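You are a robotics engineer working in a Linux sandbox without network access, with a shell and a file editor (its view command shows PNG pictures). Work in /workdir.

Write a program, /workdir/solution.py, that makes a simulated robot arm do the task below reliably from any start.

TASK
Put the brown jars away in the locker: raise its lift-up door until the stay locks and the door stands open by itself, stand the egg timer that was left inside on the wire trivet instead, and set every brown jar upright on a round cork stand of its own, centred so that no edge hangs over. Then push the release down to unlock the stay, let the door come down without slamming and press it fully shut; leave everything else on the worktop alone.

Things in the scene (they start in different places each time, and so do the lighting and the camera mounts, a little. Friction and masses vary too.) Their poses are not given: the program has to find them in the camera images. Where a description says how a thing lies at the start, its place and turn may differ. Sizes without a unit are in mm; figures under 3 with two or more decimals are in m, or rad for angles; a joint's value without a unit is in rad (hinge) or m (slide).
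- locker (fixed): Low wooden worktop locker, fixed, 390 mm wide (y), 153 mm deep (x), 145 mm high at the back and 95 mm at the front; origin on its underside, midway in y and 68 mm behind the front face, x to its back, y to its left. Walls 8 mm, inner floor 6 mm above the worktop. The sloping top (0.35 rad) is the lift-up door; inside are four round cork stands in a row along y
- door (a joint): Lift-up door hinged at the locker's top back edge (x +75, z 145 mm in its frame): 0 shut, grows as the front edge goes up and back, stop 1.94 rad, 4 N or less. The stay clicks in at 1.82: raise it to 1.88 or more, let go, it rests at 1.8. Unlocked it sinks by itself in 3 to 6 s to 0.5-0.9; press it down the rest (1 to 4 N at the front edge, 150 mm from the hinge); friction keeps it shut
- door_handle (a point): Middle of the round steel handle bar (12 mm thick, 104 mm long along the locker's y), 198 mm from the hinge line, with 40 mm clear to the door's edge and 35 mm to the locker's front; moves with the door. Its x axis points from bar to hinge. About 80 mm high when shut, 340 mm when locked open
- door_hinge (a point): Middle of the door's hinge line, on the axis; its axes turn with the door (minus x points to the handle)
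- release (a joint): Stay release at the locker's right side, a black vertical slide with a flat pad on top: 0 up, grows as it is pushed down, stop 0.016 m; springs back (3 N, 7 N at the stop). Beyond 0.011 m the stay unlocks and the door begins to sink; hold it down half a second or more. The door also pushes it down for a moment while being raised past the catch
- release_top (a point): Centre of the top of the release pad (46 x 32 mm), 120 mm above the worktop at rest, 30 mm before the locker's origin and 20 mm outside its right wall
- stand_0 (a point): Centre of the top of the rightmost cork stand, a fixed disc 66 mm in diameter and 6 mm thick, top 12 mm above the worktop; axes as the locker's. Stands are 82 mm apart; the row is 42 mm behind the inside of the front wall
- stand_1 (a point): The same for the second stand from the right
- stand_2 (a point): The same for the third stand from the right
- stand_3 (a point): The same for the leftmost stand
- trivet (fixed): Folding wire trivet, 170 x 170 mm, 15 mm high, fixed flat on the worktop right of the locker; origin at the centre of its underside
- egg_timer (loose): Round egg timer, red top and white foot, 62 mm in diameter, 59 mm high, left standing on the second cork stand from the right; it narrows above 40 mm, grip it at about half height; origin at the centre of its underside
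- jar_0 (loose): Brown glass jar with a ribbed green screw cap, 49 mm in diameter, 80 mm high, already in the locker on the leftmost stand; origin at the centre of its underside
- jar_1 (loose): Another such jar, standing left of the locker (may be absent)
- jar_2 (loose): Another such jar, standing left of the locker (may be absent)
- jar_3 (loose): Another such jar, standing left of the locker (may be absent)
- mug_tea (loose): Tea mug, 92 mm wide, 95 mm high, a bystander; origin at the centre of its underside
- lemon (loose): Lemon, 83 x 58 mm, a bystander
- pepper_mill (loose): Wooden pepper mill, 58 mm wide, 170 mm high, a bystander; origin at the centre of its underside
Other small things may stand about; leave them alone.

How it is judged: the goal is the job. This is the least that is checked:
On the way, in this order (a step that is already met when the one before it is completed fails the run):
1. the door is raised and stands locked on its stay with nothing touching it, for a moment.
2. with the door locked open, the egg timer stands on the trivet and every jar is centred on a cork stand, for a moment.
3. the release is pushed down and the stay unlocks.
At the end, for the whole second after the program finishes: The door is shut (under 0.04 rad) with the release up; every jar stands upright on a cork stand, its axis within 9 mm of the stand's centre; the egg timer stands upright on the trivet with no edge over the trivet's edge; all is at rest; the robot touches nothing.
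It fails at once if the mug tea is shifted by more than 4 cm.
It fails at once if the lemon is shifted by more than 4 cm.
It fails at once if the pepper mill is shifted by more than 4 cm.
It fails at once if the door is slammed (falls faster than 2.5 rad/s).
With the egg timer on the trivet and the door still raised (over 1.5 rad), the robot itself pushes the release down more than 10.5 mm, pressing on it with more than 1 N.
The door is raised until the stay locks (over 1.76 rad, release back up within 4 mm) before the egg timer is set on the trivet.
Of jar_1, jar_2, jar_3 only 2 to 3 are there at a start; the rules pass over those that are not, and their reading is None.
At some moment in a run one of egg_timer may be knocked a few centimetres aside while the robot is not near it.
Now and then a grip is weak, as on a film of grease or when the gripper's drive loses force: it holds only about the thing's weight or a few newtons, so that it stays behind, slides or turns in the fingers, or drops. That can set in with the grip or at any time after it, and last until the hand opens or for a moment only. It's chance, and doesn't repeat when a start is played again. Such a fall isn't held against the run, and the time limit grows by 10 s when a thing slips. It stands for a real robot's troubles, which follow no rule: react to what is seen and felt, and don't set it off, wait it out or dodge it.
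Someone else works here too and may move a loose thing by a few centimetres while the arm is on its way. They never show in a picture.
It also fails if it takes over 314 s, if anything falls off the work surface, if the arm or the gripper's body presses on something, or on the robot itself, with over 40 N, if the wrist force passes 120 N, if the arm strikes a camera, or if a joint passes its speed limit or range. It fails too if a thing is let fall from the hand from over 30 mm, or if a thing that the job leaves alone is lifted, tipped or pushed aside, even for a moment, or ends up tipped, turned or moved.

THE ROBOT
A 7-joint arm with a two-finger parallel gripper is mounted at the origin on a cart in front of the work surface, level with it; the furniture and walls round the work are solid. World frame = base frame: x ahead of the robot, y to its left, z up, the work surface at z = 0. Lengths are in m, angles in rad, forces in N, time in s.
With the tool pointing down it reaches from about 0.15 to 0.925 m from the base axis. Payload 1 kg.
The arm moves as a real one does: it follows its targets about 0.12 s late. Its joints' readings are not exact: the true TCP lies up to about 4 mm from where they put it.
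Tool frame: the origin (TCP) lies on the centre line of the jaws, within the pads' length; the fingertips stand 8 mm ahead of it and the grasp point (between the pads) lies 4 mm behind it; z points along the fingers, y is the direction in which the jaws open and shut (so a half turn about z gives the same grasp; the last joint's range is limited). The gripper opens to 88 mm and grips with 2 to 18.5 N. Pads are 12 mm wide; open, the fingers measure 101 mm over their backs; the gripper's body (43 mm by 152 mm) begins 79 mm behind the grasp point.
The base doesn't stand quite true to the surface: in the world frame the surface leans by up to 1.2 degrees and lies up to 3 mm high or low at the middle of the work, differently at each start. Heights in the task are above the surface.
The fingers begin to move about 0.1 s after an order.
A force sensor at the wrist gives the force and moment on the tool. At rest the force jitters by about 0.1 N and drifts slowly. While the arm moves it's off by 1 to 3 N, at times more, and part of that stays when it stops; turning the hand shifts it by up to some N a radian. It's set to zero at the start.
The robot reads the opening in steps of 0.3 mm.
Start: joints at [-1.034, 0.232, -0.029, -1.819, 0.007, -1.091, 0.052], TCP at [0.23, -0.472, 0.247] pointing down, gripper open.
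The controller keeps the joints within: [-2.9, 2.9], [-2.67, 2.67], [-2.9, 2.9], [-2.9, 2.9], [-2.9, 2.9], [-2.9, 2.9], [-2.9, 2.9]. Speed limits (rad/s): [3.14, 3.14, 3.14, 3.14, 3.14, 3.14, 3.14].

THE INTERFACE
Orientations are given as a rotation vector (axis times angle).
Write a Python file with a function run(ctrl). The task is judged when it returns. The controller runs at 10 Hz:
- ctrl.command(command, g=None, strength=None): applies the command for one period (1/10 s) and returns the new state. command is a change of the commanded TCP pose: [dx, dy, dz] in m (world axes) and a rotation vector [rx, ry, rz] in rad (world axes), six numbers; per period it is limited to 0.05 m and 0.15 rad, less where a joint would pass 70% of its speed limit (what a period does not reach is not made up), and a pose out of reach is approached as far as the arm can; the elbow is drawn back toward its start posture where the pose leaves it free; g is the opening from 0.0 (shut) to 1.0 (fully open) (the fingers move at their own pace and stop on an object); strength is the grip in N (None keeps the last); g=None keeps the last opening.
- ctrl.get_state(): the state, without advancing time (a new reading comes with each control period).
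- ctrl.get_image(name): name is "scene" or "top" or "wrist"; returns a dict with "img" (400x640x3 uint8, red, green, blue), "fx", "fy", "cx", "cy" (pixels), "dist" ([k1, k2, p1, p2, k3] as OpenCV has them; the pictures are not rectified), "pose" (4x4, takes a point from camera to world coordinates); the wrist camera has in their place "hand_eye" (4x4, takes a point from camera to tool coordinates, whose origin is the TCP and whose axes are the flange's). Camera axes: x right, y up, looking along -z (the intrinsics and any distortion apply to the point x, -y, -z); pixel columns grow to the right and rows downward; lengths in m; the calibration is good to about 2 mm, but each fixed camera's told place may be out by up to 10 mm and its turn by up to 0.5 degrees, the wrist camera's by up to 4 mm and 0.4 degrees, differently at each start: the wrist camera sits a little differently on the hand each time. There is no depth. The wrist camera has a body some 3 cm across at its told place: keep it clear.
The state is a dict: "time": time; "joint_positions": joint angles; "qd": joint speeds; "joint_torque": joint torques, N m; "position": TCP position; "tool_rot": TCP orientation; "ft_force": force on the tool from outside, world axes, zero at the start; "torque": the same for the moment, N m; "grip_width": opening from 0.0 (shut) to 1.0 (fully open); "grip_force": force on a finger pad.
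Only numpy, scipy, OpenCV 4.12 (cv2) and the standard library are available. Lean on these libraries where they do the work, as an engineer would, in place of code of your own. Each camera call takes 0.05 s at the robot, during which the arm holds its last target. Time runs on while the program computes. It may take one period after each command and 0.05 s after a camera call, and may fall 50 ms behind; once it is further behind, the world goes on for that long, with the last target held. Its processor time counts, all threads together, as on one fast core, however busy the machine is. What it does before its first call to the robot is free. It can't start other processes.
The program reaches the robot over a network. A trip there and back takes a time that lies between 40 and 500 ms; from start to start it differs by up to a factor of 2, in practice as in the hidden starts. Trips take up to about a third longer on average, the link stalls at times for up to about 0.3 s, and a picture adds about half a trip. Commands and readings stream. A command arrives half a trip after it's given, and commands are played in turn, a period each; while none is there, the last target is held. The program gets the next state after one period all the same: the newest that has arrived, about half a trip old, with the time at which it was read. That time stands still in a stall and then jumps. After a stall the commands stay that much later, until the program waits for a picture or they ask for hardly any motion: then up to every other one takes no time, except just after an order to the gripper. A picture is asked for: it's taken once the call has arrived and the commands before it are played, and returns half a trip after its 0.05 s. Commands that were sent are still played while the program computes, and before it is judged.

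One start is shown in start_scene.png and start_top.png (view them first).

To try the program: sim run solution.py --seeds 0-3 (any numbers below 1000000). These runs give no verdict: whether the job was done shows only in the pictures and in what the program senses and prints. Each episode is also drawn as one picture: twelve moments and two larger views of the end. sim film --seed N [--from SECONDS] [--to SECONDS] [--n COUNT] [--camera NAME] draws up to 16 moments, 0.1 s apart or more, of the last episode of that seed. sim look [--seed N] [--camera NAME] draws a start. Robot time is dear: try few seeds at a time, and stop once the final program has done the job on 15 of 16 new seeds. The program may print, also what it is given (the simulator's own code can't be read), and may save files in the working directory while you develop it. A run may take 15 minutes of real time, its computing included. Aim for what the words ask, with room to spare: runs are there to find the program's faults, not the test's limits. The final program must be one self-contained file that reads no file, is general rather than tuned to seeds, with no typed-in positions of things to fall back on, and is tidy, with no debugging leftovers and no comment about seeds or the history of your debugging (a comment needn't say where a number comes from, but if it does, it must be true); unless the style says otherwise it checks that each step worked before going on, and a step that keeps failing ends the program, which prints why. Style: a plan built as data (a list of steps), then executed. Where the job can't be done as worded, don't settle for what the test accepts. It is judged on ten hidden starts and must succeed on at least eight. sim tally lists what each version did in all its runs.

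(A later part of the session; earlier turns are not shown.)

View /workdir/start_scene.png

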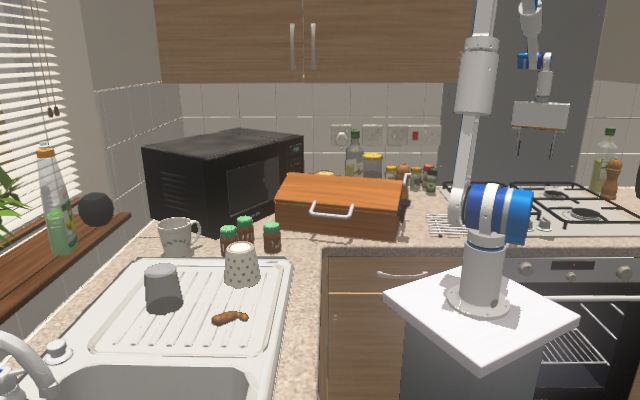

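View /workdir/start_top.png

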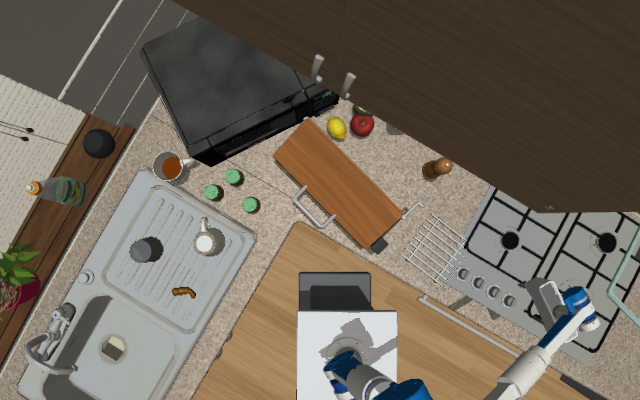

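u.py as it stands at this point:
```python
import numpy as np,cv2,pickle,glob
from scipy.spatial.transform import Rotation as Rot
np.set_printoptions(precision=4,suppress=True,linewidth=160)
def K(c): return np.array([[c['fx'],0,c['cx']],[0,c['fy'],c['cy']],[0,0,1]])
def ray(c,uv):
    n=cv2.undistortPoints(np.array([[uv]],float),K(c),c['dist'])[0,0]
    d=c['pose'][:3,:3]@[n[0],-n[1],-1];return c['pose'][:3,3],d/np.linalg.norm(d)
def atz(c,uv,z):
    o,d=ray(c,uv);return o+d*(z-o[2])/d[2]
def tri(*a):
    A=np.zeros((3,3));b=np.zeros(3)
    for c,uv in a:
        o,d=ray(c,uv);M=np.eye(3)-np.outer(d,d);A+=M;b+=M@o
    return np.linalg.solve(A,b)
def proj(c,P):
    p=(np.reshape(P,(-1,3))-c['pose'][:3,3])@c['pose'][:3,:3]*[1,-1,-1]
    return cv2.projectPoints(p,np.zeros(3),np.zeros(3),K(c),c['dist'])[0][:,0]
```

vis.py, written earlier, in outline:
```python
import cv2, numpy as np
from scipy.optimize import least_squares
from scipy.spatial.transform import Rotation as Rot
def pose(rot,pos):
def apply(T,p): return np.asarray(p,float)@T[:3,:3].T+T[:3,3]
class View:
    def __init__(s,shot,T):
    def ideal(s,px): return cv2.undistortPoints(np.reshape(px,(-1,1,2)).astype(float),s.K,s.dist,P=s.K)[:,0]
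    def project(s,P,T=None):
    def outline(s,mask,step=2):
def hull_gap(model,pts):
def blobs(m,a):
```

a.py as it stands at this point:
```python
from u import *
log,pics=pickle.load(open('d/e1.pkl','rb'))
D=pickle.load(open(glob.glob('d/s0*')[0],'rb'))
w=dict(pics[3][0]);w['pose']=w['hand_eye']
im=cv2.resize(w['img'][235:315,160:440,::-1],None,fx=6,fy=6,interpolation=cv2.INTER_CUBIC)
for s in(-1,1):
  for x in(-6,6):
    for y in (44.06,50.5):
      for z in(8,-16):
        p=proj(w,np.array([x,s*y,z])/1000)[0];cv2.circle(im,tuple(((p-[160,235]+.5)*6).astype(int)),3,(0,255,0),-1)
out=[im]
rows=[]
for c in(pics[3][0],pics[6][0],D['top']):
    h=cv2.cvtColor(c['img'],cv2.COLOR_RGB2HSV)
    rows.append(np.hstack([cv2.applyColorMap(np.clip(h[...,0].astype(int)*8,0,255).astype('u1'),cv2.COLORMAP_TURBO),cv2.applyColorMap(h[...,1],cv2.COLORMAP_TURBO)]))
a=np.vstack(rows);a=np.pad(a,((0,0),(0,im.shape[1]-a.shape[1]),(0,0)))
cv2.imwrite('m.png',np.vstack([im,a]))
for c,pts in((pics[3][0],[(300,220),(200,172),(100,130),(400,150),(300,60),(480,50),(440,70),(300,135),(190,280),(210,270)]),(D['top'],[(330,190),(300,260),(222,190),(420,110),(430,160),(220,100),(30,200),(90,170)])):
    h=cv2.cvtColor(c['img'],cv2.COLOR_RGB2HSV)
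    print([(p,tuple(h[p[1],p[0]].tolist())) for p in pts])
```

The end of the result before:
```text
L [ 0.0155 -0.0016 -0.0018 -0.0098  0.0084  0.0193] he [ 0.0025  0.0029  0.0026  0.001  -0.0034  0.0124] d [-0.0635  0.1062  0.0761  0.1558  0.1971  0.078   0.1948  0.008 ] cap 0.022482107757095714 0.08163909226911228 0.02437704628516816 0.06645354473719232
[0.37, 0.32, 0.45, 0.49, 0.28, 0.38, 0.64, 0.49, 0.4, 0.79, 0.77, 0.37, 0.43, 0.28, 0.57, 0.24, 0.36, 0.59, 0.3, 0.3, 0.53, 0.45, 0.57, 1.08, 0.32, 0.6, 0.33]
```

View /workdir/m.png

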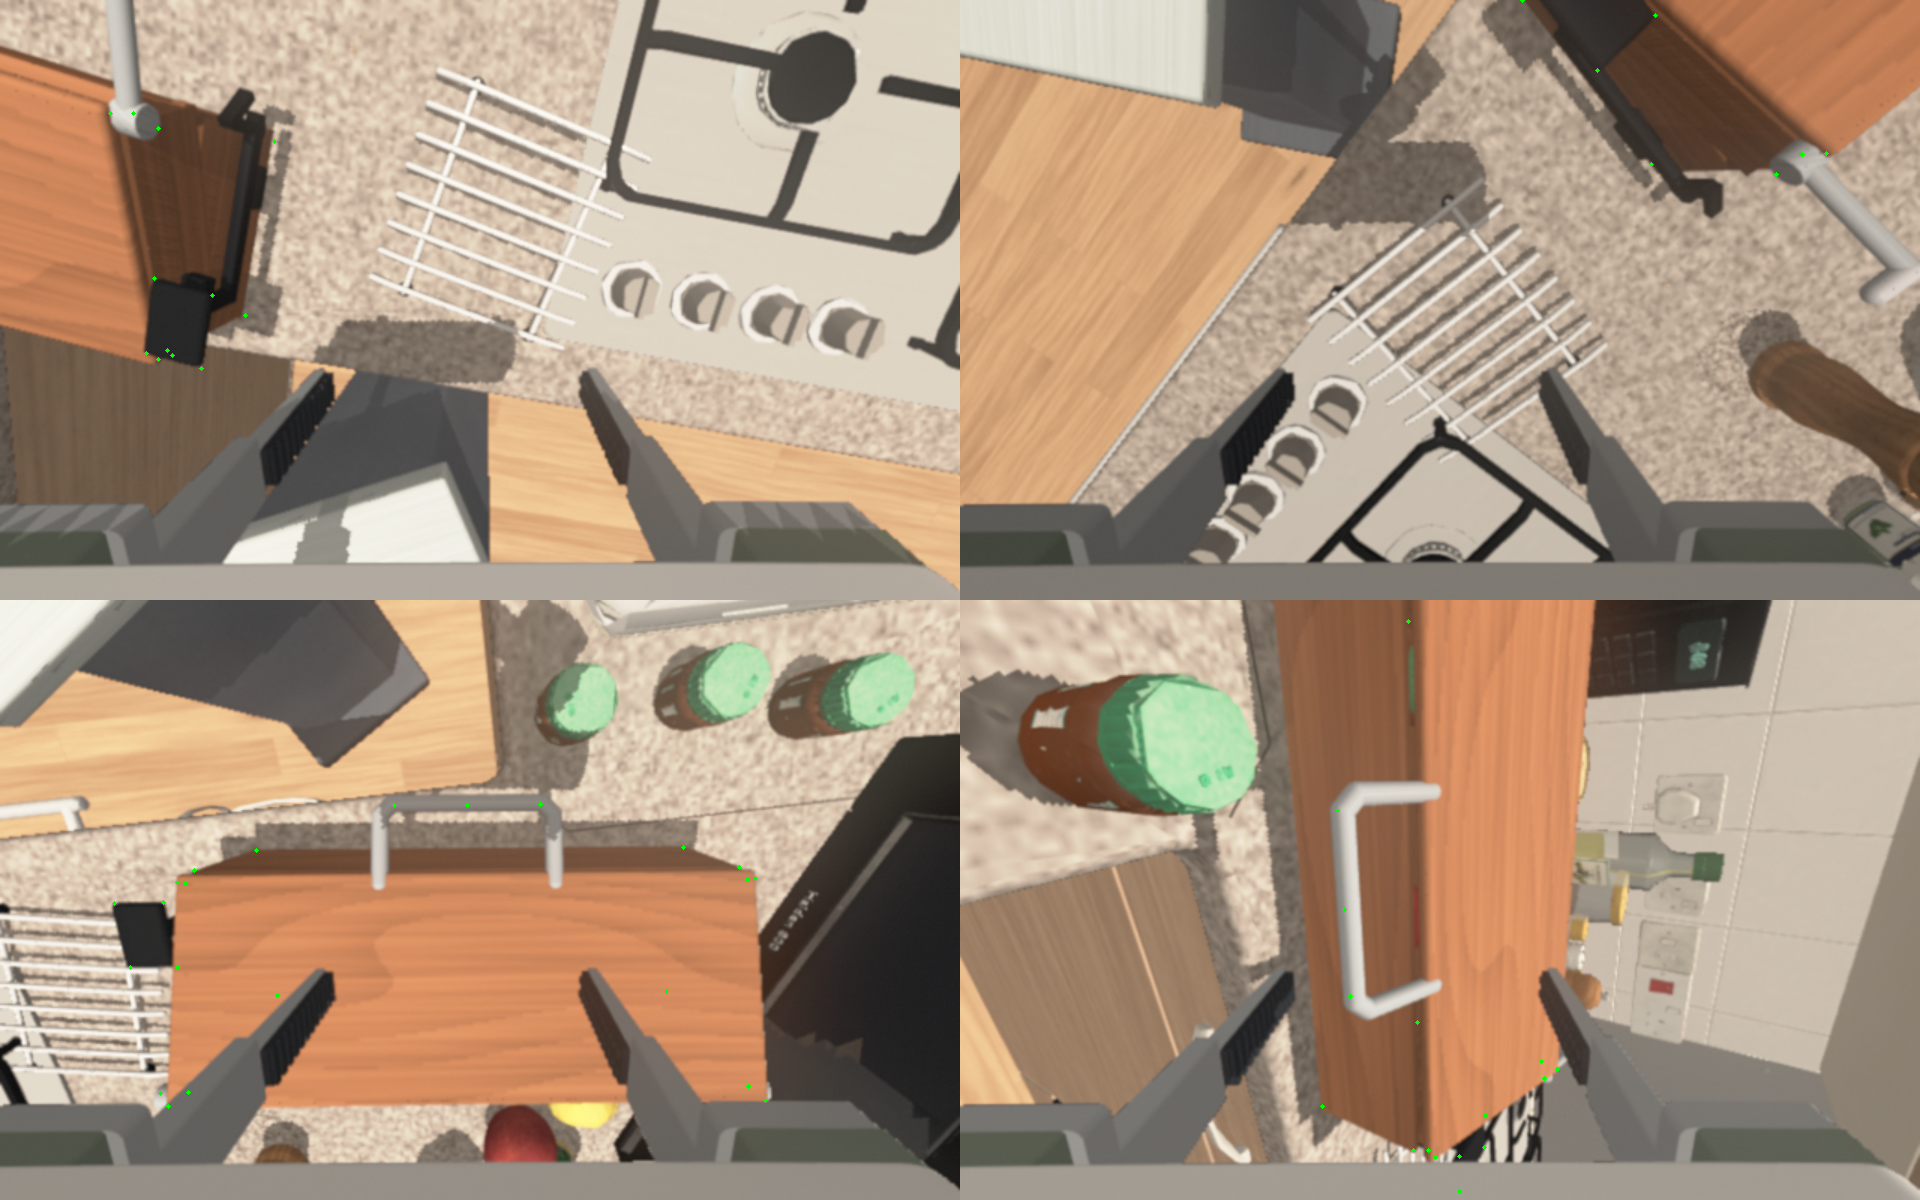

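```bash
cd /workdir; cat > a.py <<'E'
from u import *
from vis import *
log,pics=pickle.load(open('d/e1.pkl','rb'));he,L=pickle.load(open('d/he1.pkl','rb'))
D=pickle.load(open(glob.glob('d/s0*')[0],'rb'))
out=[]
g=np.mgrid[-.15:.15:.0005,-.15:.15:.0005]
P=apply(L,np.c_[g[0].ravel()+.06,g[1].ravel()-.38,np.full(g[0].size,.013)])
for c in(1,2,0):
    if c: w=dict(pics[c][0]);s=pics[c][1];w['pose']=pose(Rot.from_rotvec(s['tool_rot']),s['position'])@he
    else: w=D['top']
    out.append(cv2.remap(w['img'][...,::-1],proj(w,P).reshape(600,600,2).astype('f4'),None,cv2.INTER_CUBIC))
cv2.imwrite('m.png',np.hstack(out))
for i in range(5,17):
    im=cv2.imread(f'pics/look_{i}.png');h=cv2.cvtColor(cv2.GaussianBlur(im,(3,3),.7),cv2.COLOR_BGR2HSV)
    print(i,[np.median(h[y-4:y+4,x-4:x+4].reshape(-1,3),0) for x,y in[(335,180),(280,290),(400,160),(250,145),(220,90)]])
print(np.abs(cv2.imread('pics/look_5.png')[...,::-1].astype(int)-D['top']['img']).mean())
E
python a.py
```

View /workdir/m.png

```text
5 [array([ 13., 172., 139.]), array([ 16., 128., 168.]), array([ 17.5,  58. , 143. ]), array([21. , 38.5, 37.5]), array([23., 38., 54.])]
6 [array([ 14., 166., 165.]), array([ 16., 121., 171.]), array([ 17.,  47., 145.]), array([90. , 26.5, 14. ]), array([25., 26., 58.])]
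7 [array([ 14., 159., 120.]), array([ 16., 115., 158.]), array([ 16.,  39., 146.]), array([110.,  40.,  18.]), array([18., 22., 57.])]
8 [array([ 14., 161., 179.]), array([ 17., 104., 164.]), array([ 17. ,  43.5, 183. ]), array([90. , 23.5, 14. ]), array([45.,  5., 56.])]
9 [array([ 14., 171., 157.]), array([ 16., 100., 158.]), array([ 17.,  55., 180.]), array([120.,  34.,  14.]), array([90.,  5., 54.])]
10 [array([ 14., 153., 144.]), array([ 16., 106., 138.]), array([ 15. ,  39.5, 147. ]), array([18. , 36. , 32.5]), array([15., 11., 48.])]
11 [array([ 14., 165., 125.]), array([ 16., 111., 144.]), array([ 16.,  42., 143.]), array([18.5, 20. , 35. ]), array([30., 11., 43.])]
12 [array([ 14., 173., 158.]), array([ 17. ,  96. , 158.5]), array([ 16. ,  63. , 182.5]), array([75., 34., 14.]), array([100.,  14.,  55.])]
13 [array([ 14., 168., 154.]), array([ 17., 109., 163.]), array([ 17.,  44., 168.]), array([105.,  34.,  14.]), array([30. ,  9. , 56.5])]
14 [array([ 13., 160., 155.]), array([ 16., 118., 170.]), array([ 16.,  51., 150.]), array([15., 38., 36.]), array([17., 32., 55.])]
15 [array([ 14., 163., 141.]), array([ 16., 117., 173.]), array([ 16.,  41., 147.]), array([90. , 31. , 12.5]), array([18., 25., 62.])]
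16 [array([ 13., 161., 138.]), array([ 16., 110., 167.]), array([ 17. ,  38. , 165.5]), array([100.,  34.,  15.]), array([20., 13., 57.])]
1.0797447916666667
```

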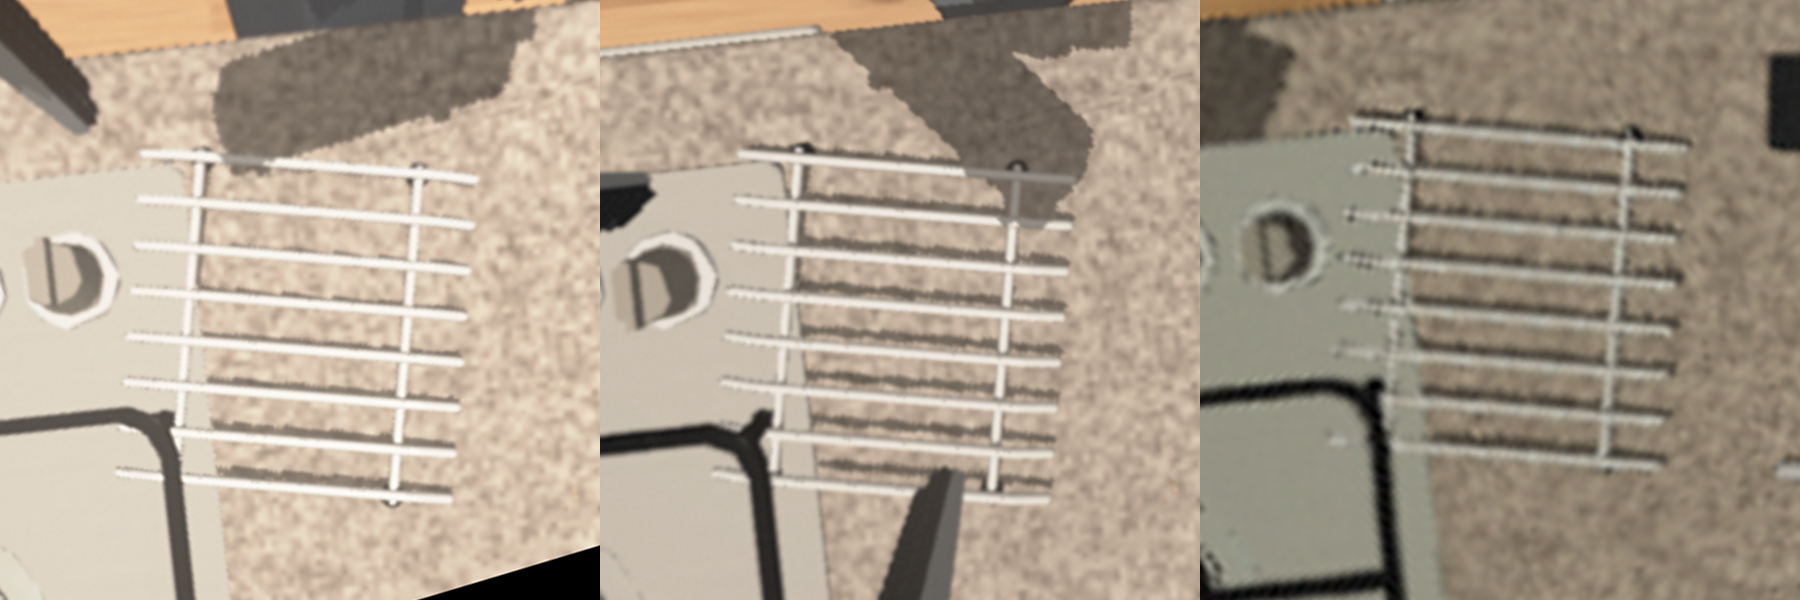

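```bash
cd /workdir; cat > part1.py <<'E'
"""Put the brown jars away in the locker.

The top camera gives a first estimate of the scene; the wrist camera, calibrated on the
fingertips, measures each thing again just before it is handled. Unless a name says otherwise,
points are in the locker's frame (x to its back, y to its left, z up from the worktop) and a
tool pose is the vector (x, y, z, yaw, lean, roll): see `attitude`.
"""
from collections import namedtuple
from itertools import product

import cv2
import numpy as np
from scipy.optimize import least_squares
from scipy.spatial.transform import Rotation as Rot

# ------------------------------------------------------------------ sizes and shapes (m, rad)

HINGE = np.array([0.075, 0.0, 0.145])
DOOR_SLOPE, DOOR_LENGTH, DOOR_THICKNESS = 0.35, 0.150, 0.010
HANDLE_RADIUS, HANDLE_SLOPE = 0.198, 0.335
RELEASE_TOP = np.array([-0.030, -0.215, 0.120])
STANDS = np.array([[-0.018, y, 0.012] for y in (-0.123, -0.041, 0.041, 0.123)])
STAND_RADIUS, FLOOR_HEIGHT = 0.033, 0.006
INSIDE = np.array([0.060, 0.187])       # half depth and half width between the walls
TRIVET_HEIGHT = 0.015
JAR_RADIUS, JAR_HEIGHT = 0.0245, 0.080
TIMER_RADIUS, TIMER_HEIGHT = 0.031, 0.059
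MAX_OPENING, FINGER_THICKNESS, FINGERTIP = 0.088, 0.0065, 0.008

FRONT, LEFT, RIGHT = np.pi, np.pi / 2, -np.pi / 2    # yaws: the side the wrist camera is on


def box(xs, ys, zs):
    return np.array(list(product(xs, ys, zs)), float)


def lathe(*profile):
    """Points of a body of revolution about z, from (radius, height) pairs."""
    a = np.linspace(0, 2 * np.pi, 32, endpoint=False)
    return np.concatenate([np.c_[r * np.cos(a), r * np.sin(a), np.full(a.size, z)]
                           for r, z in profile])


def on_door(angle, reach, above=0.0, y=0.0):
    """The point `reach` from the hinge and `above` the door's underside."""
    a = angle - DOOR_SLOPE
    return HINGE + [-reach * np.cos(a) + above * np.sin(a), y,
                    reach * np.sin(a) + above * np.cos(a)]


def handle_at(angle, radius=HANDLE_RADIUS):
    return on_door(angle + DOOR_SLOPE - HANDLE_SLOPE, radius)


def door_shape(angle):
    return np.array([on_door(angle, *c)
                     for c in box((0.002, 0.155), (0, DOOR_THICKNESS), (-0.196, 0.196))])


def finger_shapes(opening, length):
    ys = np.array([0, FINGER_THICKNESS]) + opening / 2
    return [box((-0.006, 0.006), side * ys, (FINGERTIP - length, FINGERTIP)) for side in (1, -1)]


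BODY_SHAPE = np.array([[x, y, z] for y in (-0.195, 0.195)
                       for x, z in ((-0.068, 0), (-0.068, 0.092), (0.068, 0.142), (0.068, 0))])
CAP_SHAPE = lathe((0.0225, 0.080), (0.0243, 0.076), (0.0243, 0.065))

# ------------------------------------------------------------------------------------ geometry

DOWN = Rot.from_euler("x", np.pi)


def attitude(yaw, lean=0.0, roll=0.0):
    """Tool pointing down with the camera towards `yaw`; `lean` tips the wrist to the camera's
    side, `roll` tips it along the jaws."""
    return Rot.from_euler("ZYX", [yaw, lean, roll]) * DOWN


def transform(rot, pos):
    T = np.eye(4)
    T[:3, :3], T[:3, 3] = rot.as_matrix(), pos
    return T


def apply(T, points):
    return np.asarray(points, float) @ T[:3, :3].T + T[:3, 3]


def wrap(angle):
    return (angle + np.pi) % (2 * np.pi) - np.pi


def hull_gap(model, pixels):
    """Signed distance of the pixels from the convex hull of `model`, negative inside."""
    hull = model[cv2.convexHull(model.astype(np.float32), returnPoints=False)[:, 0]]
    edge = np.roll(hull, -1, 0) - hull
    normal = np.c_[edge[:, 1], -edge[:, 0]] / (np.linalg.norm(edge, axis=1)[:, None] + 1e-12)
    return (pixels @ normal.T - (hull * normal).sum(1)).max(1)


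def robust_fit(gaps, start, spread, scales=(8.0, 2.5, 0.8)):
    """Minimise the pixel `gaps` under a Cauchy loss, with a prior of width `spread` round
    `start`. Returns the parameters and the share of the gaps below 1.5 pixels."""
    start, spread = np.asarray(start, float), np.asarray(spread, float)
    u = np.zeros(start.size)
    for scale in scales:
        def cost(u):
            g = gaps(start + u * spread) / scale
            return np.r_[np.sign(g) * np.sqrt(np.log1p(g * g)), u / scale]
        u = least_squares(cost, u, max_nfev=12, ftol=1e-3, xtol=1e-3).x
    found = start + u * spread
    return found, np.mean(np.abs(gaps(found)) < 1.5)


class Failure(Exception):
    """An action could not be carried through; the message says why."""

# -------------------------------------------------------------------------------------- vision


def blobs(mask, min_area):
    count, labels, stats, _ = cv2.connectedComponentsWithStats(mask.astype(np.uint8))
    return [labels == i for i in range(1, count) if stats[i, cv2.CC_STAT_AREA] >= min_area]


def disc(radius):
    return cv2.getStructuringElement(cv2.MORPH_ELLIPSE, (2 * radius + 1,) * 2)


def opened(mask, radius):
    return cv2.morphologyEx(mask.astype(np.uint8), cv2.MORPH_OPEN, disc(radius)) > 0


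class View:
    """An undistorted picture and where it was taken from."""

    def __init__(self, shot, world_pose):
        self.K = np.array([[shot["fx"], 0, shot["cx"]], [0, shot["fy"], shot["cy"]], [0, 0, 1]])
        self.img = cv2.undistort(shot["img"], self.K, np.asarray(shot["dist"], float))
        self.hue, self.sat, self.val = cv2.split(
            cv2.cvtColor(cv2.GaussianBlur(self.img, (3, 3), 0.7), cv2.COLOR_RGB2HSV))
        self.world_pose = self.pose = world_pose
        self.hidden = np.zeros(self.hue.shape, bool)

    def in_frame(self, frame):
        """From now on take and give points in `frame`."""
        self.pose = np.linalg.inv(frame) @ self.world_pose
        return self

    def project(self, points):
        c = (np.reshape(points, (-1, 3)) - self.pose[:3, 3]) @ self.pose[:3, :3] * [1, -1, -1]
        return c[:, :2] / np.maximum(c[:, 2:], 0.01) * self.K.diagonal()[:2] + self.K[:2, 2]

    def at_height(self, pixels, z):
        n = (np.reshape(pixels, (-1, 2)) - self.K[:2, 2]) / self.K.diagonal()[:2]
        rays = np.c_[n[:, 0], -n[:, 1], -np.ones(len(n))] @ self.pose[:3, :3].T
        return self.pose[:3, 3] + rays * (z - self.pose[2, 3]) / np.minimum(rays[:, 2:], -1e-3)

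    def silhouette(self, points, grow=0):
        mask = np.zeros(self.hue.shape, np.uint8)
        cv2.fillConvexPoly(mask, cv2.convexHull(np.round(self.project(points)).astype(np.int32)), 1)
        return (cv2.dilate(mask, disc(grow)) if grow >= 0 else cv2.erode(mask, disc(-grow))) > 0

    def outline(self, mask, step=2):
        """Sub-pixel points on the mask's outer edge, but for those the hand hides."""
        contours = cv2.findContours(mask.astype(np.uint8), cv2.RETR_EXTERNAL,
                                    cv2.CHAIN_APPROX_NONE)[0]
        px = np.concatenate([np.zeros((0, 1, 2), int), *contours])[::step, 0]
        px = px[(px > 5).all(1) & (px < np.array(mask.shape[::-1]) - 6).all(1)
                & ~self.hidden[px[:, 1], px[:, 0]]]
        if not len(px):
            return np.zeros((0, 2))
        soft = cv2.GaussianBlur(mask.astype(np.float32), (0, 0), 2)
        normal = -np.stack([cv2.Sobel(soft, -1, *d)[px[:, 1], px[:, 0]]
                            for d in ((1, 0), (0, 1))], 1)
        normal /= np.linalg.norm(normal, axis=1, keepdims=True) + 1e-9
        t = np.linspace(-2, 3, 11)
        across = (px[:, None] + t[:, None] * normal[:, None]).astype(np.float32)
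        colour = cv2.remap(self.img, across, None, cv2.INTER_LINEAR).astype(float)
        colour -= colour[:, -1:]
        inside = (colour * colour[:, :1]).sum(2) / ((colour[:, :1] ** 2).sum(2) + 1e-6)
        return px + normal * (t[0] + np.trapezoid(inside.clip(0, 1), t))[:, None]

    def green(self):
        return (self.hue > 38) & (self.hue < 88) & (self.sat > 32) & (self.val > 50)

    def wood(self, sample):
        """Pixels coloured like the wood that fills most of the mask `sample`."""
        sample = sample & (self.sat > 80) & (self.hue > 5) & (self.hue < 18)
        if sample.sum() < 200:
            raise Failure("the locker is not in view")
        hue, sat = np.median(self.hue[sample]), np.median(self.sat[sample])
        return opened((np.abs(self.hue - hue) <= 2) & (self.sat > 0.72 * sat), 1)


def pixels_of(mask):
    return np.argwhere(mask)[:, ::-1]


def rough_locker(top):
    """The locker's frame in the world, from the door's rectangle in the top view."""
    found = []
    for level in range(120, 180, 10):
        for blob in blobs(opened((top.sat > level) & (top.hue > 8) & (top.hue < 18), 2), 3000):
            centre, size, degrees = cv2.minAreaRect(
                top.at_height(pixels_of(blob), 0.13)[:, :2].astype(np.float32))
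            misfit = abs(max(size) - 0.392) + abs(min(size) - 0.145)
            found.append((misfit, centre, np.radians(degrees) + np.pi / 2 * (size[0] > size[1])))
    if not found or min(found)[0] > 0.05:
        raise Failure("no locker in the top view")
    _, centre, yaw = min(found)
    if np.dot([np.cos(yaw), np.sin(yaw)], centre) < 0:      # its front faces the robot
        yaw = wrap(yaw + np.pi)
    return transform(Rot.from_euler("z", yaw), [*centre, 0])


def fit_locker(views, frame):
    """Refine the locker's frame on its outline, door shut."""
    shape = np.r_[BODY_SHAPE, door_shape(0)]
    outlines = []
    for view in views:
        view.in_frame(frame)
        px = view.outline(view.wood(view.silhouette(shape, -15)) & view.silhouette(shape, 40), 5)
        outlines.append(px[np.abs(hull_gap(view.project(shape), px)) < 30])
    if min(map(len, outlines)) < 40:
        raise Failure("too little of the locker's outline is in view")

    def shift(x):
        return transform(Rot.from_rotvec(x[3:]), x[:3])

    def gaps(x):
        moved = apply(shift(x), shape)
        return np.concatenate([hull_gap(v.project(moved), px) for v, px in zip(views, outlines)])

    x, share = robust_fit(gaps, np.zeros(6), [0.02, 0.02, 0.005, 0.008, 0.008, 0.05])
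    if share < 0.45:
        raise Failure("the locker's outline does not fit")
    return frame @ shift(x)


def fit_camera_shift(view, tool, opening):
    """How far the wrist camera sits from its told place, from the fingertips' outline
    against the door."""
    view.in_frame(tool)
    fingers = finger_shapes(opening, 0.04)
    near = np.any([view.silhouette(f, 22) for f in fingers], 0)
    warmth = cv2.GaussianBlur(view.img[..., 0].astype(np.float32) - view.img[..., 2], (3, 3), 0.7)
    warmth /= view.val + 60.0
    px = view.outline(opened(near & (warmth < 0.58 * np.percentile(warmth[near], 80)), 2), 1)
    px = px[px[:, 1] < view.project(np.concatenate(fingers))[:, 1].min() + 32]
    if len(px) < 60:
        raise Failure("the fingertips are not in view")
    shift, share = robust_fit(
        lambda x: np.min([hull_gap(view.project(f - x), px) for f in fingers], 0),
        np.zeros(3), [0.004] * 3)
    if share < 0.5 or np.abs(shift).max() > 0.007:
        raise Failure("the fingertips' outline does not fit")
    return shift


def fit_door_angle(view):
    sweep = np.concatenate([BODY_SHAPE] + [door_shape(a) for a in (0, 0.7, 1.3, 1.95)])
    px = view.outline(view.wood(view.silhouette(BODY_SHAPE, -10)) & view.silhouette(sweep, 10), 3)
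    body = hull_gap(view.project(BODY_SHAPE), px)
    angles = np.arange(-0.04, 1.96, 0.02)
    gaps = [np.minimum(body, hull_gap(view.project(door_shape(a)), px)) for a in angles]
    return angles[np.argmax(np.exp(-(np.array(gaps) / 2.5) ** 2).sum(1))]


def find_trivet(view, centre, half):
    """The trivet's centre within `half` of `centre`, by matching its pattern of bright wires."""
    cell, z = 0.0015, TRIVET_HEIGHT - 0.002
    axis = np.arange(-half - 0.11, half + 0.11, cell)
    grid = box(centre[0] + axis, centre[1] + axis, [z])
    flat = cv2.remap(view.img, view.project(grid).reshape(axis.size, axis.size, 2)
                     .astype(np.float32), None, cv2.INTER_LINEAR, borderMode=cv2.BORDER_REPLICATE)
    log = np.log(flat.astype(np.float32) + 20)
    ridges = cv2.morphologyEx(cv2.GaussianBlur(3 * log[..., 2] - 2 * log[..., 0], (0, 0), 0.8),
                              cv2.MORPH_TOPHAT, disc(4)).clip(0, 0.4)
    n = 72
    u, v = np.mgrid[-n:n + 1, -n:n + 1] * cell
    best = (0, None)
    for yaw in np.radians(np.arange(-90, 90, 2.0)):
        a, b = np.abs([u * np.cos(yaw) + v * np.sin(yaw), v * np.cos(yaw) - u * np.sin(yaw)])
        wires = np.exp(-((a % 0.0228 - 0.0114) / 0.0025) ** 2)
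        bars = np.exp(-((b - 0.054) / 0.0025) ** 2)
        pattern = (np.maximum(wires, bars) * (np.maximum(a, b) < 0.085)).astype(np.float32)
        _, score, _, (col, row) = cv2.minMaxLoc(
            cv2.matchTemplate(ridges, pattern, cv2.TM_CCOEFF_NORMED))
        best = max(best, (score, (row, col)), key=lambda m: m[0])
    if best[0] < 0.3:
        raise Failure("no trivet in view")
    return np.r_[centre[:2] + axis[np.array(best[1]) + n], TRIVET_HEIGHT]

E
cat > t1.py <<'E'
from part1 import *
import pickle,glob,time
np.set_printoptions(precision=4,suppress=True,linewidth=160)
log,pics=pickle.load(open('d/e1.pkl','rb'));he,L=pickle.load(open('d/he1.pkl','rb'))
D=pickle.load(open(glob.glob('d/s0*')[0],'rb'))
for i in range(5,17):
    c=dict(D['top']);c['img']=cv2.imread(f'pics/look_{i}.png')[...,::-1].copy()
    v=View(c,c['pose']);F=rough_locker(v);t=time.time()
    print(F[:2,3],np.degrees(np.arctan2(F[1,0],F[0,0])).round(1),find_trivet(v.in_frame(F),np.array([0,-.38]),.16),time.time()-t)
    if i==5:F0=F
def wv(i,sh):
    w,s,_=pics[i];tool=transform(Rot.from_rotvec(s['tool_rot']),s['position'])
    return View(w,tool@transform(Rot.identity(),sh)@w['hand_eye']),tool,s['grip_width']*.088
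sh=fit_camera_shift(*wv(3,[0,0,0]));print(sh)
for ids in([3],[3,6],[3,7],[3,4,5,6]):
    t=time.time();F=fit_locker([wv(i,sh)[0] for i in ids],F0);E=np.linalg.inv(L)@F
    print(ids,E[:3,3],Rot.from_matrix(E[:3,:3]).as_rotvec(),time.time()-t)
for i in(1,2):print(find_trivet(wv(i,sh)[0].in_frame(F),np.array([0.06,-.38]),.04))
for i in(3,4,6):print(fit_door_angle(wv(i,sh)[0].in_frame(F)))
E
python t1.py
```

```text
[0.5239 0.0682] -36.2 [ 0.063 -0.38   0.015] 0.47461366653442383
[0.5167 0.0317] -44.9 [ 0.09  -0.323  0.015] 0.3246030807495117
[0.5277 0.0322] -45.4 [ 0.0765 -0.344   0.015 ] 0.2827019691467285
[0.5013 0.0509] -45.3 [ 0.087 -0.344  0.015] 0.28297972679138184
[0.5031 0.0668] -35.3 [ 0.063 -0.359  0.015] 0.2821369171142578
[0.5263 0.0463] -39.9 [ 0.0435 -0.3515  0.015 ] 0.30565905570983887
[0.5286 0.0825] -43.8 [ 0.096 -0.365  0.015] 0.3042781352996826
[0.5063 0.074 ] -35.6 [ 0.054  -0.3845  0.015 ] 0.3018529415130615
[0.5209 0.0186] -37.9 [ 0.0105 -0.3515  0.015 ] 0.43544864654541016
[0.5226 0.0465] -35.9 [ 0.0165 -0.3275  0.015 ] 0.4395561218261719
[0.4827 0.0366] -48.1 [ 0.1215 -0.338   0.015 ] 0.4602358341217041
[0.5058 0.0731] -46.9 [ 0.105  -0.3665  0.015 ] 0.42514562606811523
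[0.0019 0.0037 0.005 ]
[3] [ 0.0018 -0.0008  0.0029] [ 0.0023  0.0309 -0.0088] 0.08579039573669434
Traceback (most recent call last):
  File "/workdir/t1.py", line 16, in <module>
    t=time.time();F=fit_locker([wv(i,sh)[0] for i in ids],F0);E=np.linalg.inv(L)@F
                    ~~~~~~~~~~^^^^^^^^^^^^^^^^^^^^^^^^^^^^^^^
  File "/workdir/part1.py", line 238, in fit_locker
    raise Failure("the locker's outline does not fit")
part1.Failure: the locker's outline does not fit
```

```bash
cd /workdir; cat > t2.py <<'E'
from part1 import *
import pickle,glob,time
np.set_printoptions(precision=4,suppress=True,linewidth=160)
log,pics=pickle.load(open('d/e1.pkl','rb'));he,L=pickle.load(open('d/he1.pkl','rb'))
out=[]
shape = np.r_[BODY_SHAPE, door_shape(0)]
print(door_shape(0))
for i in(3,4,5,6):
    w,s,_=pics[i];tool=transform(Rot.from_rotvec(s['tool_rot']),s['position'])
    view=View(w,tool@he).in_frame(L)
    px = view.outline(view.wood(view.silhouette(shape, -15)) & view.silhouette(shape, 40), 5)
    g=hull_gap(view.project(shape),px)
    im=cv2.resize(view.img[...,::-1],None,fx=1.5,fy=1.5)
    for k,(p,e) in enumerate(zip(px,g)):
        q=tuple(((p+.5)*1.5).astype(int));cv2.circle(im,q,2,(0,255,0),-1)
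        if k%6==0 and abs(e)<8:cv2.putText(im,'%.1f'%e,q,0,.5,(255,0,0),2)
    out.append(im)
cv2.imwrite('m.png',np.vstack([np.hstack(out[:2]),np.hstack(out[2:])]))
E
python t2.py
```

View /workdir/m.png

```text
[[ 0.0731 -0.196   0.1443]
 [ 0.0731  0.196   0.1443]
 [ 0.0697 -0.196   0.1537]
 [ 0.0697  0.196   0.1537]
 [-0.0706 -0.196   0.0919]
 [-0.0706  0.196   0.0919]
 [-0.074  -0.196   0.1012]
 [-0.074   0.196   0.1012]]
```

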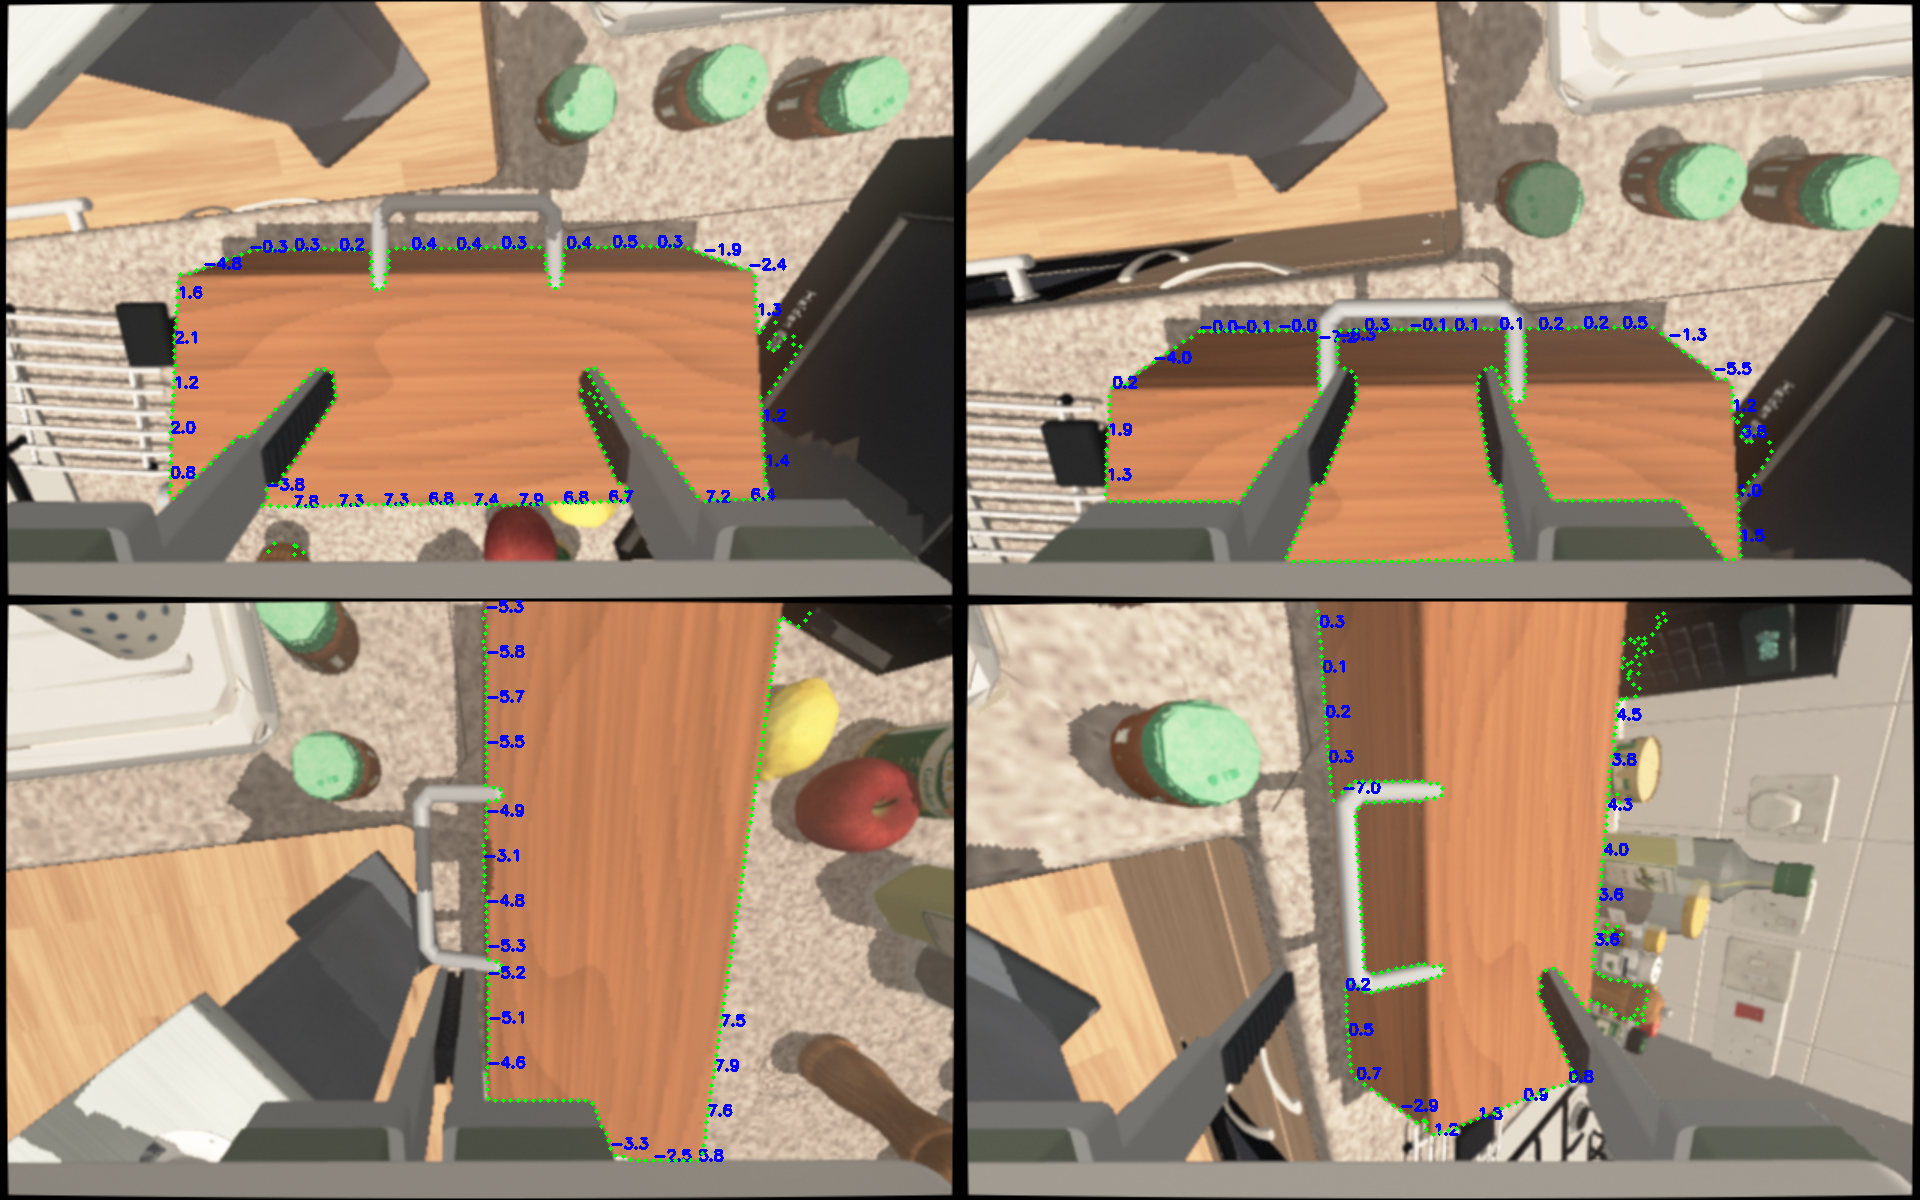

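```bash
cd /workdir; python - <<'E'
s=open('part1.py').read()
s=s.replace("box((0.002, 0.155), (0, DOOR_THICKNESS), (-0.196, 0.196))","box((-0.005, 0.149), (0, DOOR_THICKNESS), (-0.197, 0.197))")
s=s.replace("""        self.img = cv2.undistort(shot["img"], self.K, np.asarray(shot["dist"], float))
""","""        maps = cv2.initUndistortRectifyMap(self.K, np.asarray(shot["dist"], float), None, self.K,
                                           shot["img"].shape[1::-1], cv2.CV_32FC1)
        self.img = cv2.remap(shot["img"], *maps, cv2.INTER_LINEAR, borderMode=cv2.BORDER_REPLICATE)
""")
s=s.replace("ys = np.array([0, FINGER_THICKNESS]) + opening / 2","ys = np.array([0.0008, FINGER_THICKNESS]) + opening / 2")
open('part1.py','w').write(s)
E
python t1.py | tail -10
cat > part2.py <<'E'
# -------------------------------------------------------------------------------------- motion


class Arm:
    """Streams poses, given in `frame`, to the controller and takes the wrist pictures."""

    def __init__(self, ctrl):
        self.ctrl, self.state = ctrl, ctrl.get_state()
        self.frame = np.eye(4)
        self.camera_shift = np.zeros(3)
        self.target = self.tool()       # the commanded pose, in the world

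    def tool(self):
        return transform(Rot.from_rotvec(self.state["tool_rot"]), self.state["position"])

    def position(self):
        return apply(np.linalg.inv(self.frame), self.state["position"])

    def force(self):
        return self.state["ft_force"] @ self.frame[:3, :3]

    def opening(self):
        return self.state["grip_width"] * MAX_OPENING

    def lag(self):
        return np.linalg.norm(self.target[:3, 3] - self.state["position"])

    def outward(self, point):
        """The yaw that puts the last joint in the middle of its range at `point`."""
        x, y, _ = apply(self.frame, point[:3])
        return np.arctan2(y, x) - np.arctan2(self.frame[1, 0], self.frame[0, 0])

    def pose(self):
        """The commanded pose, its yaw on the turn that the last joint is on."""
        T = np.linalg.inv(self.frame) @ self.target
        yaw, lean, roll = (Rot.from_matrix(T[:3, :3]) * DOWN.inv()).as_euler("ZYX")
        middle = self.outward(T[:3, 3])
        return np.r_[T[:3, 3], middle + wrap(yaw - middle), lean, roll]

    def send(self, pose):
        goal = self.frame @ transform(attitude(*pose[3:]), pose[:3])
        turn = Rot.from_matrix(goal[:3, :3] @ self.target[:3, :3].T).as_rotvec()
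        self.state = self.ctrl.command(np.r_[goal[:3, 3] - self.target[:3, 3], turn])
        self.target = goal

    def wait(self, periods=1):
        for _ in range(periods):
            self.state = self.ctrl.command(np.zeros(6))

    def grip(self, opening, strength=None):
        """Order an opening; returns at once."""
        self.state = self.ctrl.command(np.zeros(6), min(opening / MAX_OPENING, 1.0), strength)

    def glide(self, pose, speed=0.25, force_limit=25.0):
        """Stream a straight move that eases in and out; `speed` is its peak."""
        start = self.pose()
        way = np.asarray(pose, float) - start
        length = np.linalg.norm(way[:3])
        joint_travel = abs(way[3]) + 1.6 * np.abs(way[4:]).sum() + 2.2 * length
        steps = int(np.pi / 2 * max(length / speed, joint_travel / 1.6) / 0.1) + 3
        for u in np.linspace(0, np.pi, steps + 1)[1:]:
            self.send(start + way * (1 - np.cos(u)) / 2)
            if np.linalg.norm(self.force()) > force_limit:
                self.back_off(start)
                raise Failure("the hand ran into something")

    def back_off(self, pose):
        """Take back the commands that the arm has not followed and go 2 cm towards `pose`."""
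        here = np.r_[self.position(), self.pose()[3:]]
        away = pose[:3] - here[:3]
        here[:3] += away * min(1.0, 0.02 / (np.linalg.norm(away) + 1e-9))
        self.glide(here, force_limit=np.inf)
        self.wait(8)

    def settle(self):
        """Wait until the arm has come to rest; False if that is not at its target."""
        before, calm = self.state, 0
        for _ in range(25):
            self.wait()
            if self.state["time"] > before["time"]:
                moved = np.linalg.norm(self.state["position"] - before["position"])
                turned = Rot.from_matrix(self.target[:3, :3].T @ self.tool()[:3, :3]).magnitude()
                calm = calm + 1 if moved < 0.0005 and self.lag() < 0.003 and turned < 0.012 else 0
                before = self.state
            if calm == 2:
                return True
        return False

    def move(self, pose, speed=0.25):
        for _ in range(2):
            self.glide(pose, speed)
            if self.settle():
                return
            self.target = self.tool()       # the controller cut a command short
        raise Failure("the arm does not reach its pose")

    def look(self):
        shot = self.ctrl.get_image("wrist")
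        self.wait()
        tool = self.tool()
        view = View(shot, tool @ transform(Rot.identity(), self.camera_shift) @ shot["hand_eye"])
        view.in_frame(tool)
        ys = np.array([0, 0.014]) + self.opening() / 2
        for side, finger in zip((1, -1), finger_shapes(self.opening(), 0.04)):
            root = box((-0.014, 0.014), side * ys, (-0.05, -0.08))
            view.hidden |= view.silhouette(np.r_[finger, root], 5)
        view.hidden[332:] = True        # the gripper's body
        return view.in_frame(self.frame)

    def look_down(self):
        shot = self.ctrl.get_image("top")
        return View(shot, shot["pose"])

E
cat > rec.py <<'E'

import pickle as _pk, time as _tm
np.set_printoptions(precision=4,suppress=True,linewidth=170)
class _Rec:
    def __init__(s,c): s.c=c;s.log=[];s.pics=[];s.last=None;s.notes=[]
    def command(s,d,g=None,strength=None):
        st=s.c.command(d,g,strength);s.log.append((np.array(d),g,st))
        for p in s.pics[-2:]:
            if p[2] is None:p[2]=st
        return st
    def get_state(s): return s.c.get_state()
    def get_image(s,n):
        im=s.c.get_image(n);s.pics.append([n,im,None]);return im
_run=run
def run(ctrl):
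    r=_Rec(ctrl)
    try: _run(r)
    finally:
        tag='%06d'%(int(abs(r.pics[0][1]['fx']*1e4))%1000000)
        print('tag',tag)
        _pk.dump((r.log,r.pics,globals().get('_dbg')),open(f'/workdir/d/r_{tag}.pkl','wb'))
E
cat > x2.py <<'E'
_dbg={}
def run(ctrl):
    arm=Arm(ctrl);top=arm.look_down();arm.frame=rough_locker(top)
    tr=find_trivet(top.in_frame(arm.frame),np.array([0,-.38]),.16)
    arm.glide([-.07,-.2,.26,0.5,0,0])
    arm.move([-.06,0,.26,FRONT,0,0])
    v=arm.look();arm.camera_shift=fit_camera_shift(v,arm.tool(),arm.opening());print(arm.camera_shift)
    v1=arm.look();arm.frame=fit_locker([v1],arm.frame);print(arm.frame)
    def at(a,roll,back=0):
        R=attitude(LEFT,0,roll);return np.r_[handle_at(a)+R.apply([0,0,.006-back]),LEFT,0,roll]
    arm.move(at(0,-.7,.12));v2=arm.look();arm.frame=fit_locker([v1,v2],arm.frame);print(arm.frame)
    _dbg['L']=arm.frame;_dbg['sh']=arm.camera_shift
    arm.grip(.04,15);arm.move(at(0,-.7),.1);arm.look();arm.grip(0);arm.wait(10);print(arm.opening(),arm.force())
    for k,a in enumerate(np.arange(0,1.9101,.02)):
        arm.send(at(a,-.7))
        if k%4==0:print(round(a,2),arm.force(),round(arm.lag(),4),round(arm.opening(),4))
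        if np.linalg.norm(arm.force())>35:return
    arm.glide(at(1.91,-.7));arm.settle();print(arm.force(),arm.state['joint_positions']);arm.look()
    arm.glide(at(1.84,-.7),.03);arm.settle();print(arm.force());arm.grip(.045);arm.wait(8);arm.move(at(1.84,-.7,.08))
    arm.grip(.088);arm.glide([-.1,0,.37,LEFT,0,-.4]);arm.move([-.09,0,.35,FRONT,.4,0]);print('door',fit_door_angle(arm.look()));ctrl.get_image('scene');ctrl.get_image('top')
    for p in([-.03,0,.24,FRONT,0,0],[-.018,-.041,.16,FRONT,0,0],[-.018,-.123,.16,FRONT,.1,0],[-.018,.08,.16,FRONT,.1,0]):
        arm.move(p);arm.look();print(arm.state['joint_positions'])
    ctrl.get_image('scene')
    arm.glide([-.05,-.05,.2,FRONT,0,0]);arm.grip(0);arm.glide([-.06,-.3,.22,0,0,0]);arm.move([-.03,-.3,.2,RIGHT,0,0]);arm.look()
    p=np.r_[RELEASE_TOP+[0,-.003,.008+.03],RIGHT,.3,0];arm.move(p);arm.look();print(arm.state['joint_positions'])
    p[2]-=.025;arm.move(p,.05)
    for k in range(25):
        p[2]-=.001;arm.send(p);arm.wait(2);print('rel',round(p[2]-.128,4),round(arm.position()[2]-.128,4),arm.force())
        if arm.force()[2]>20:break
    arm.wait(8);p[2]+=.05;arm.move(p);arm.grip(.088);arm.glide([-.12,-.25,.3,RIGHT,.3,0]);arm.glide([-.15,-.1,.35,.5,0,0]);arm.move([-.09,0,.35,FRONT,.4,0]);a=fit_door_angle(arm.look());print('door',a)
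    arm.grip(0)
    def pr(a): return np.r_[on_door(a,.13,.010,-.02)+[0,0,.008],FRONT,0,0]
    arm.move(pr(a+.2))
    for b in np.r_[np.arange(a+.2,.06,-.02),np.arange(.06,-.06,-.006)]:
        arm.send(pr(b))
        if b<.06:arm.wait(2)
        print('shut',round(b,3),arm.position()-pr(b)[:3],arm.force())
        if arm.force()[2]>20:break
    arm.glide(pr(0)+[0,0,.05,0,0,0]);arm.grip(.088);arm.move([-.09,0,.35,FRONT,.4,0]);print('door',fit_door_angle(arm.look()))
E
cat part1.py part2.py x2.py rec.py > dev.py; sim run dev.py --seeds 2
```

```text
[0.0023 0.0037 0.0028]
[3] [-0.0001 -0.0009  0.0003] [-0.0013 -0.0004 -0.0108] 0.051399946212768555
[3, 6] [-0.0002 -0.001   0.0001] [ 0.0045  0.0018 -0.0094] 0.07905173301696777
[3, 7] [-0.0001 -0.0009  0.0002] [ 0.0095  0.0024 -0.0084] 0.0729684829711914
[3, 4, 5, 6] [ 0.0002 -0.0011 -0.0001] [ 0.0039 -0.0046 -0.0098] 0.16098737716674805
[ 0.0765 -0.38    0.015 ]
[ 0.078  -0.3815  0.015 ]
0.0
0.0
0.0
seed 2: stopped at 7.17 s: the program stopped with an error, or used up its computing time (7.17 s, 0.17 s of it while the program computed)
  peaks (forces smoothed over 0.04 s; joint_speed as a share of its limit): {'wrist_N': 0.19, 'joint_speed': 0.35}
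  printed:
    Traceback (most recent call last):
      File "/workdir/dev.py", line 466, in run
        try: _run(r)
             ~~~~^^^
      File "/workdir/dev.py", line 417, in run
        v=arm.look();arm.camera_shift=fit_camera_shift(v,arm.tool(),arm.opening());print(arm.camera_shift)
                                      ~~~~~~~~~~~~~~~~^^^^^^^^^^^^^^^^^^^^^^^^^^^^
      File "/workdir/dev.py", line 255, in fit_camera_shift
        raise Failure("the fingertips are not in view")
    program.Failure: the fingertips are not in view
    tag 544538
seed 2 drawn, picture: /workdir/pics/film_3_2.png
1 run
```

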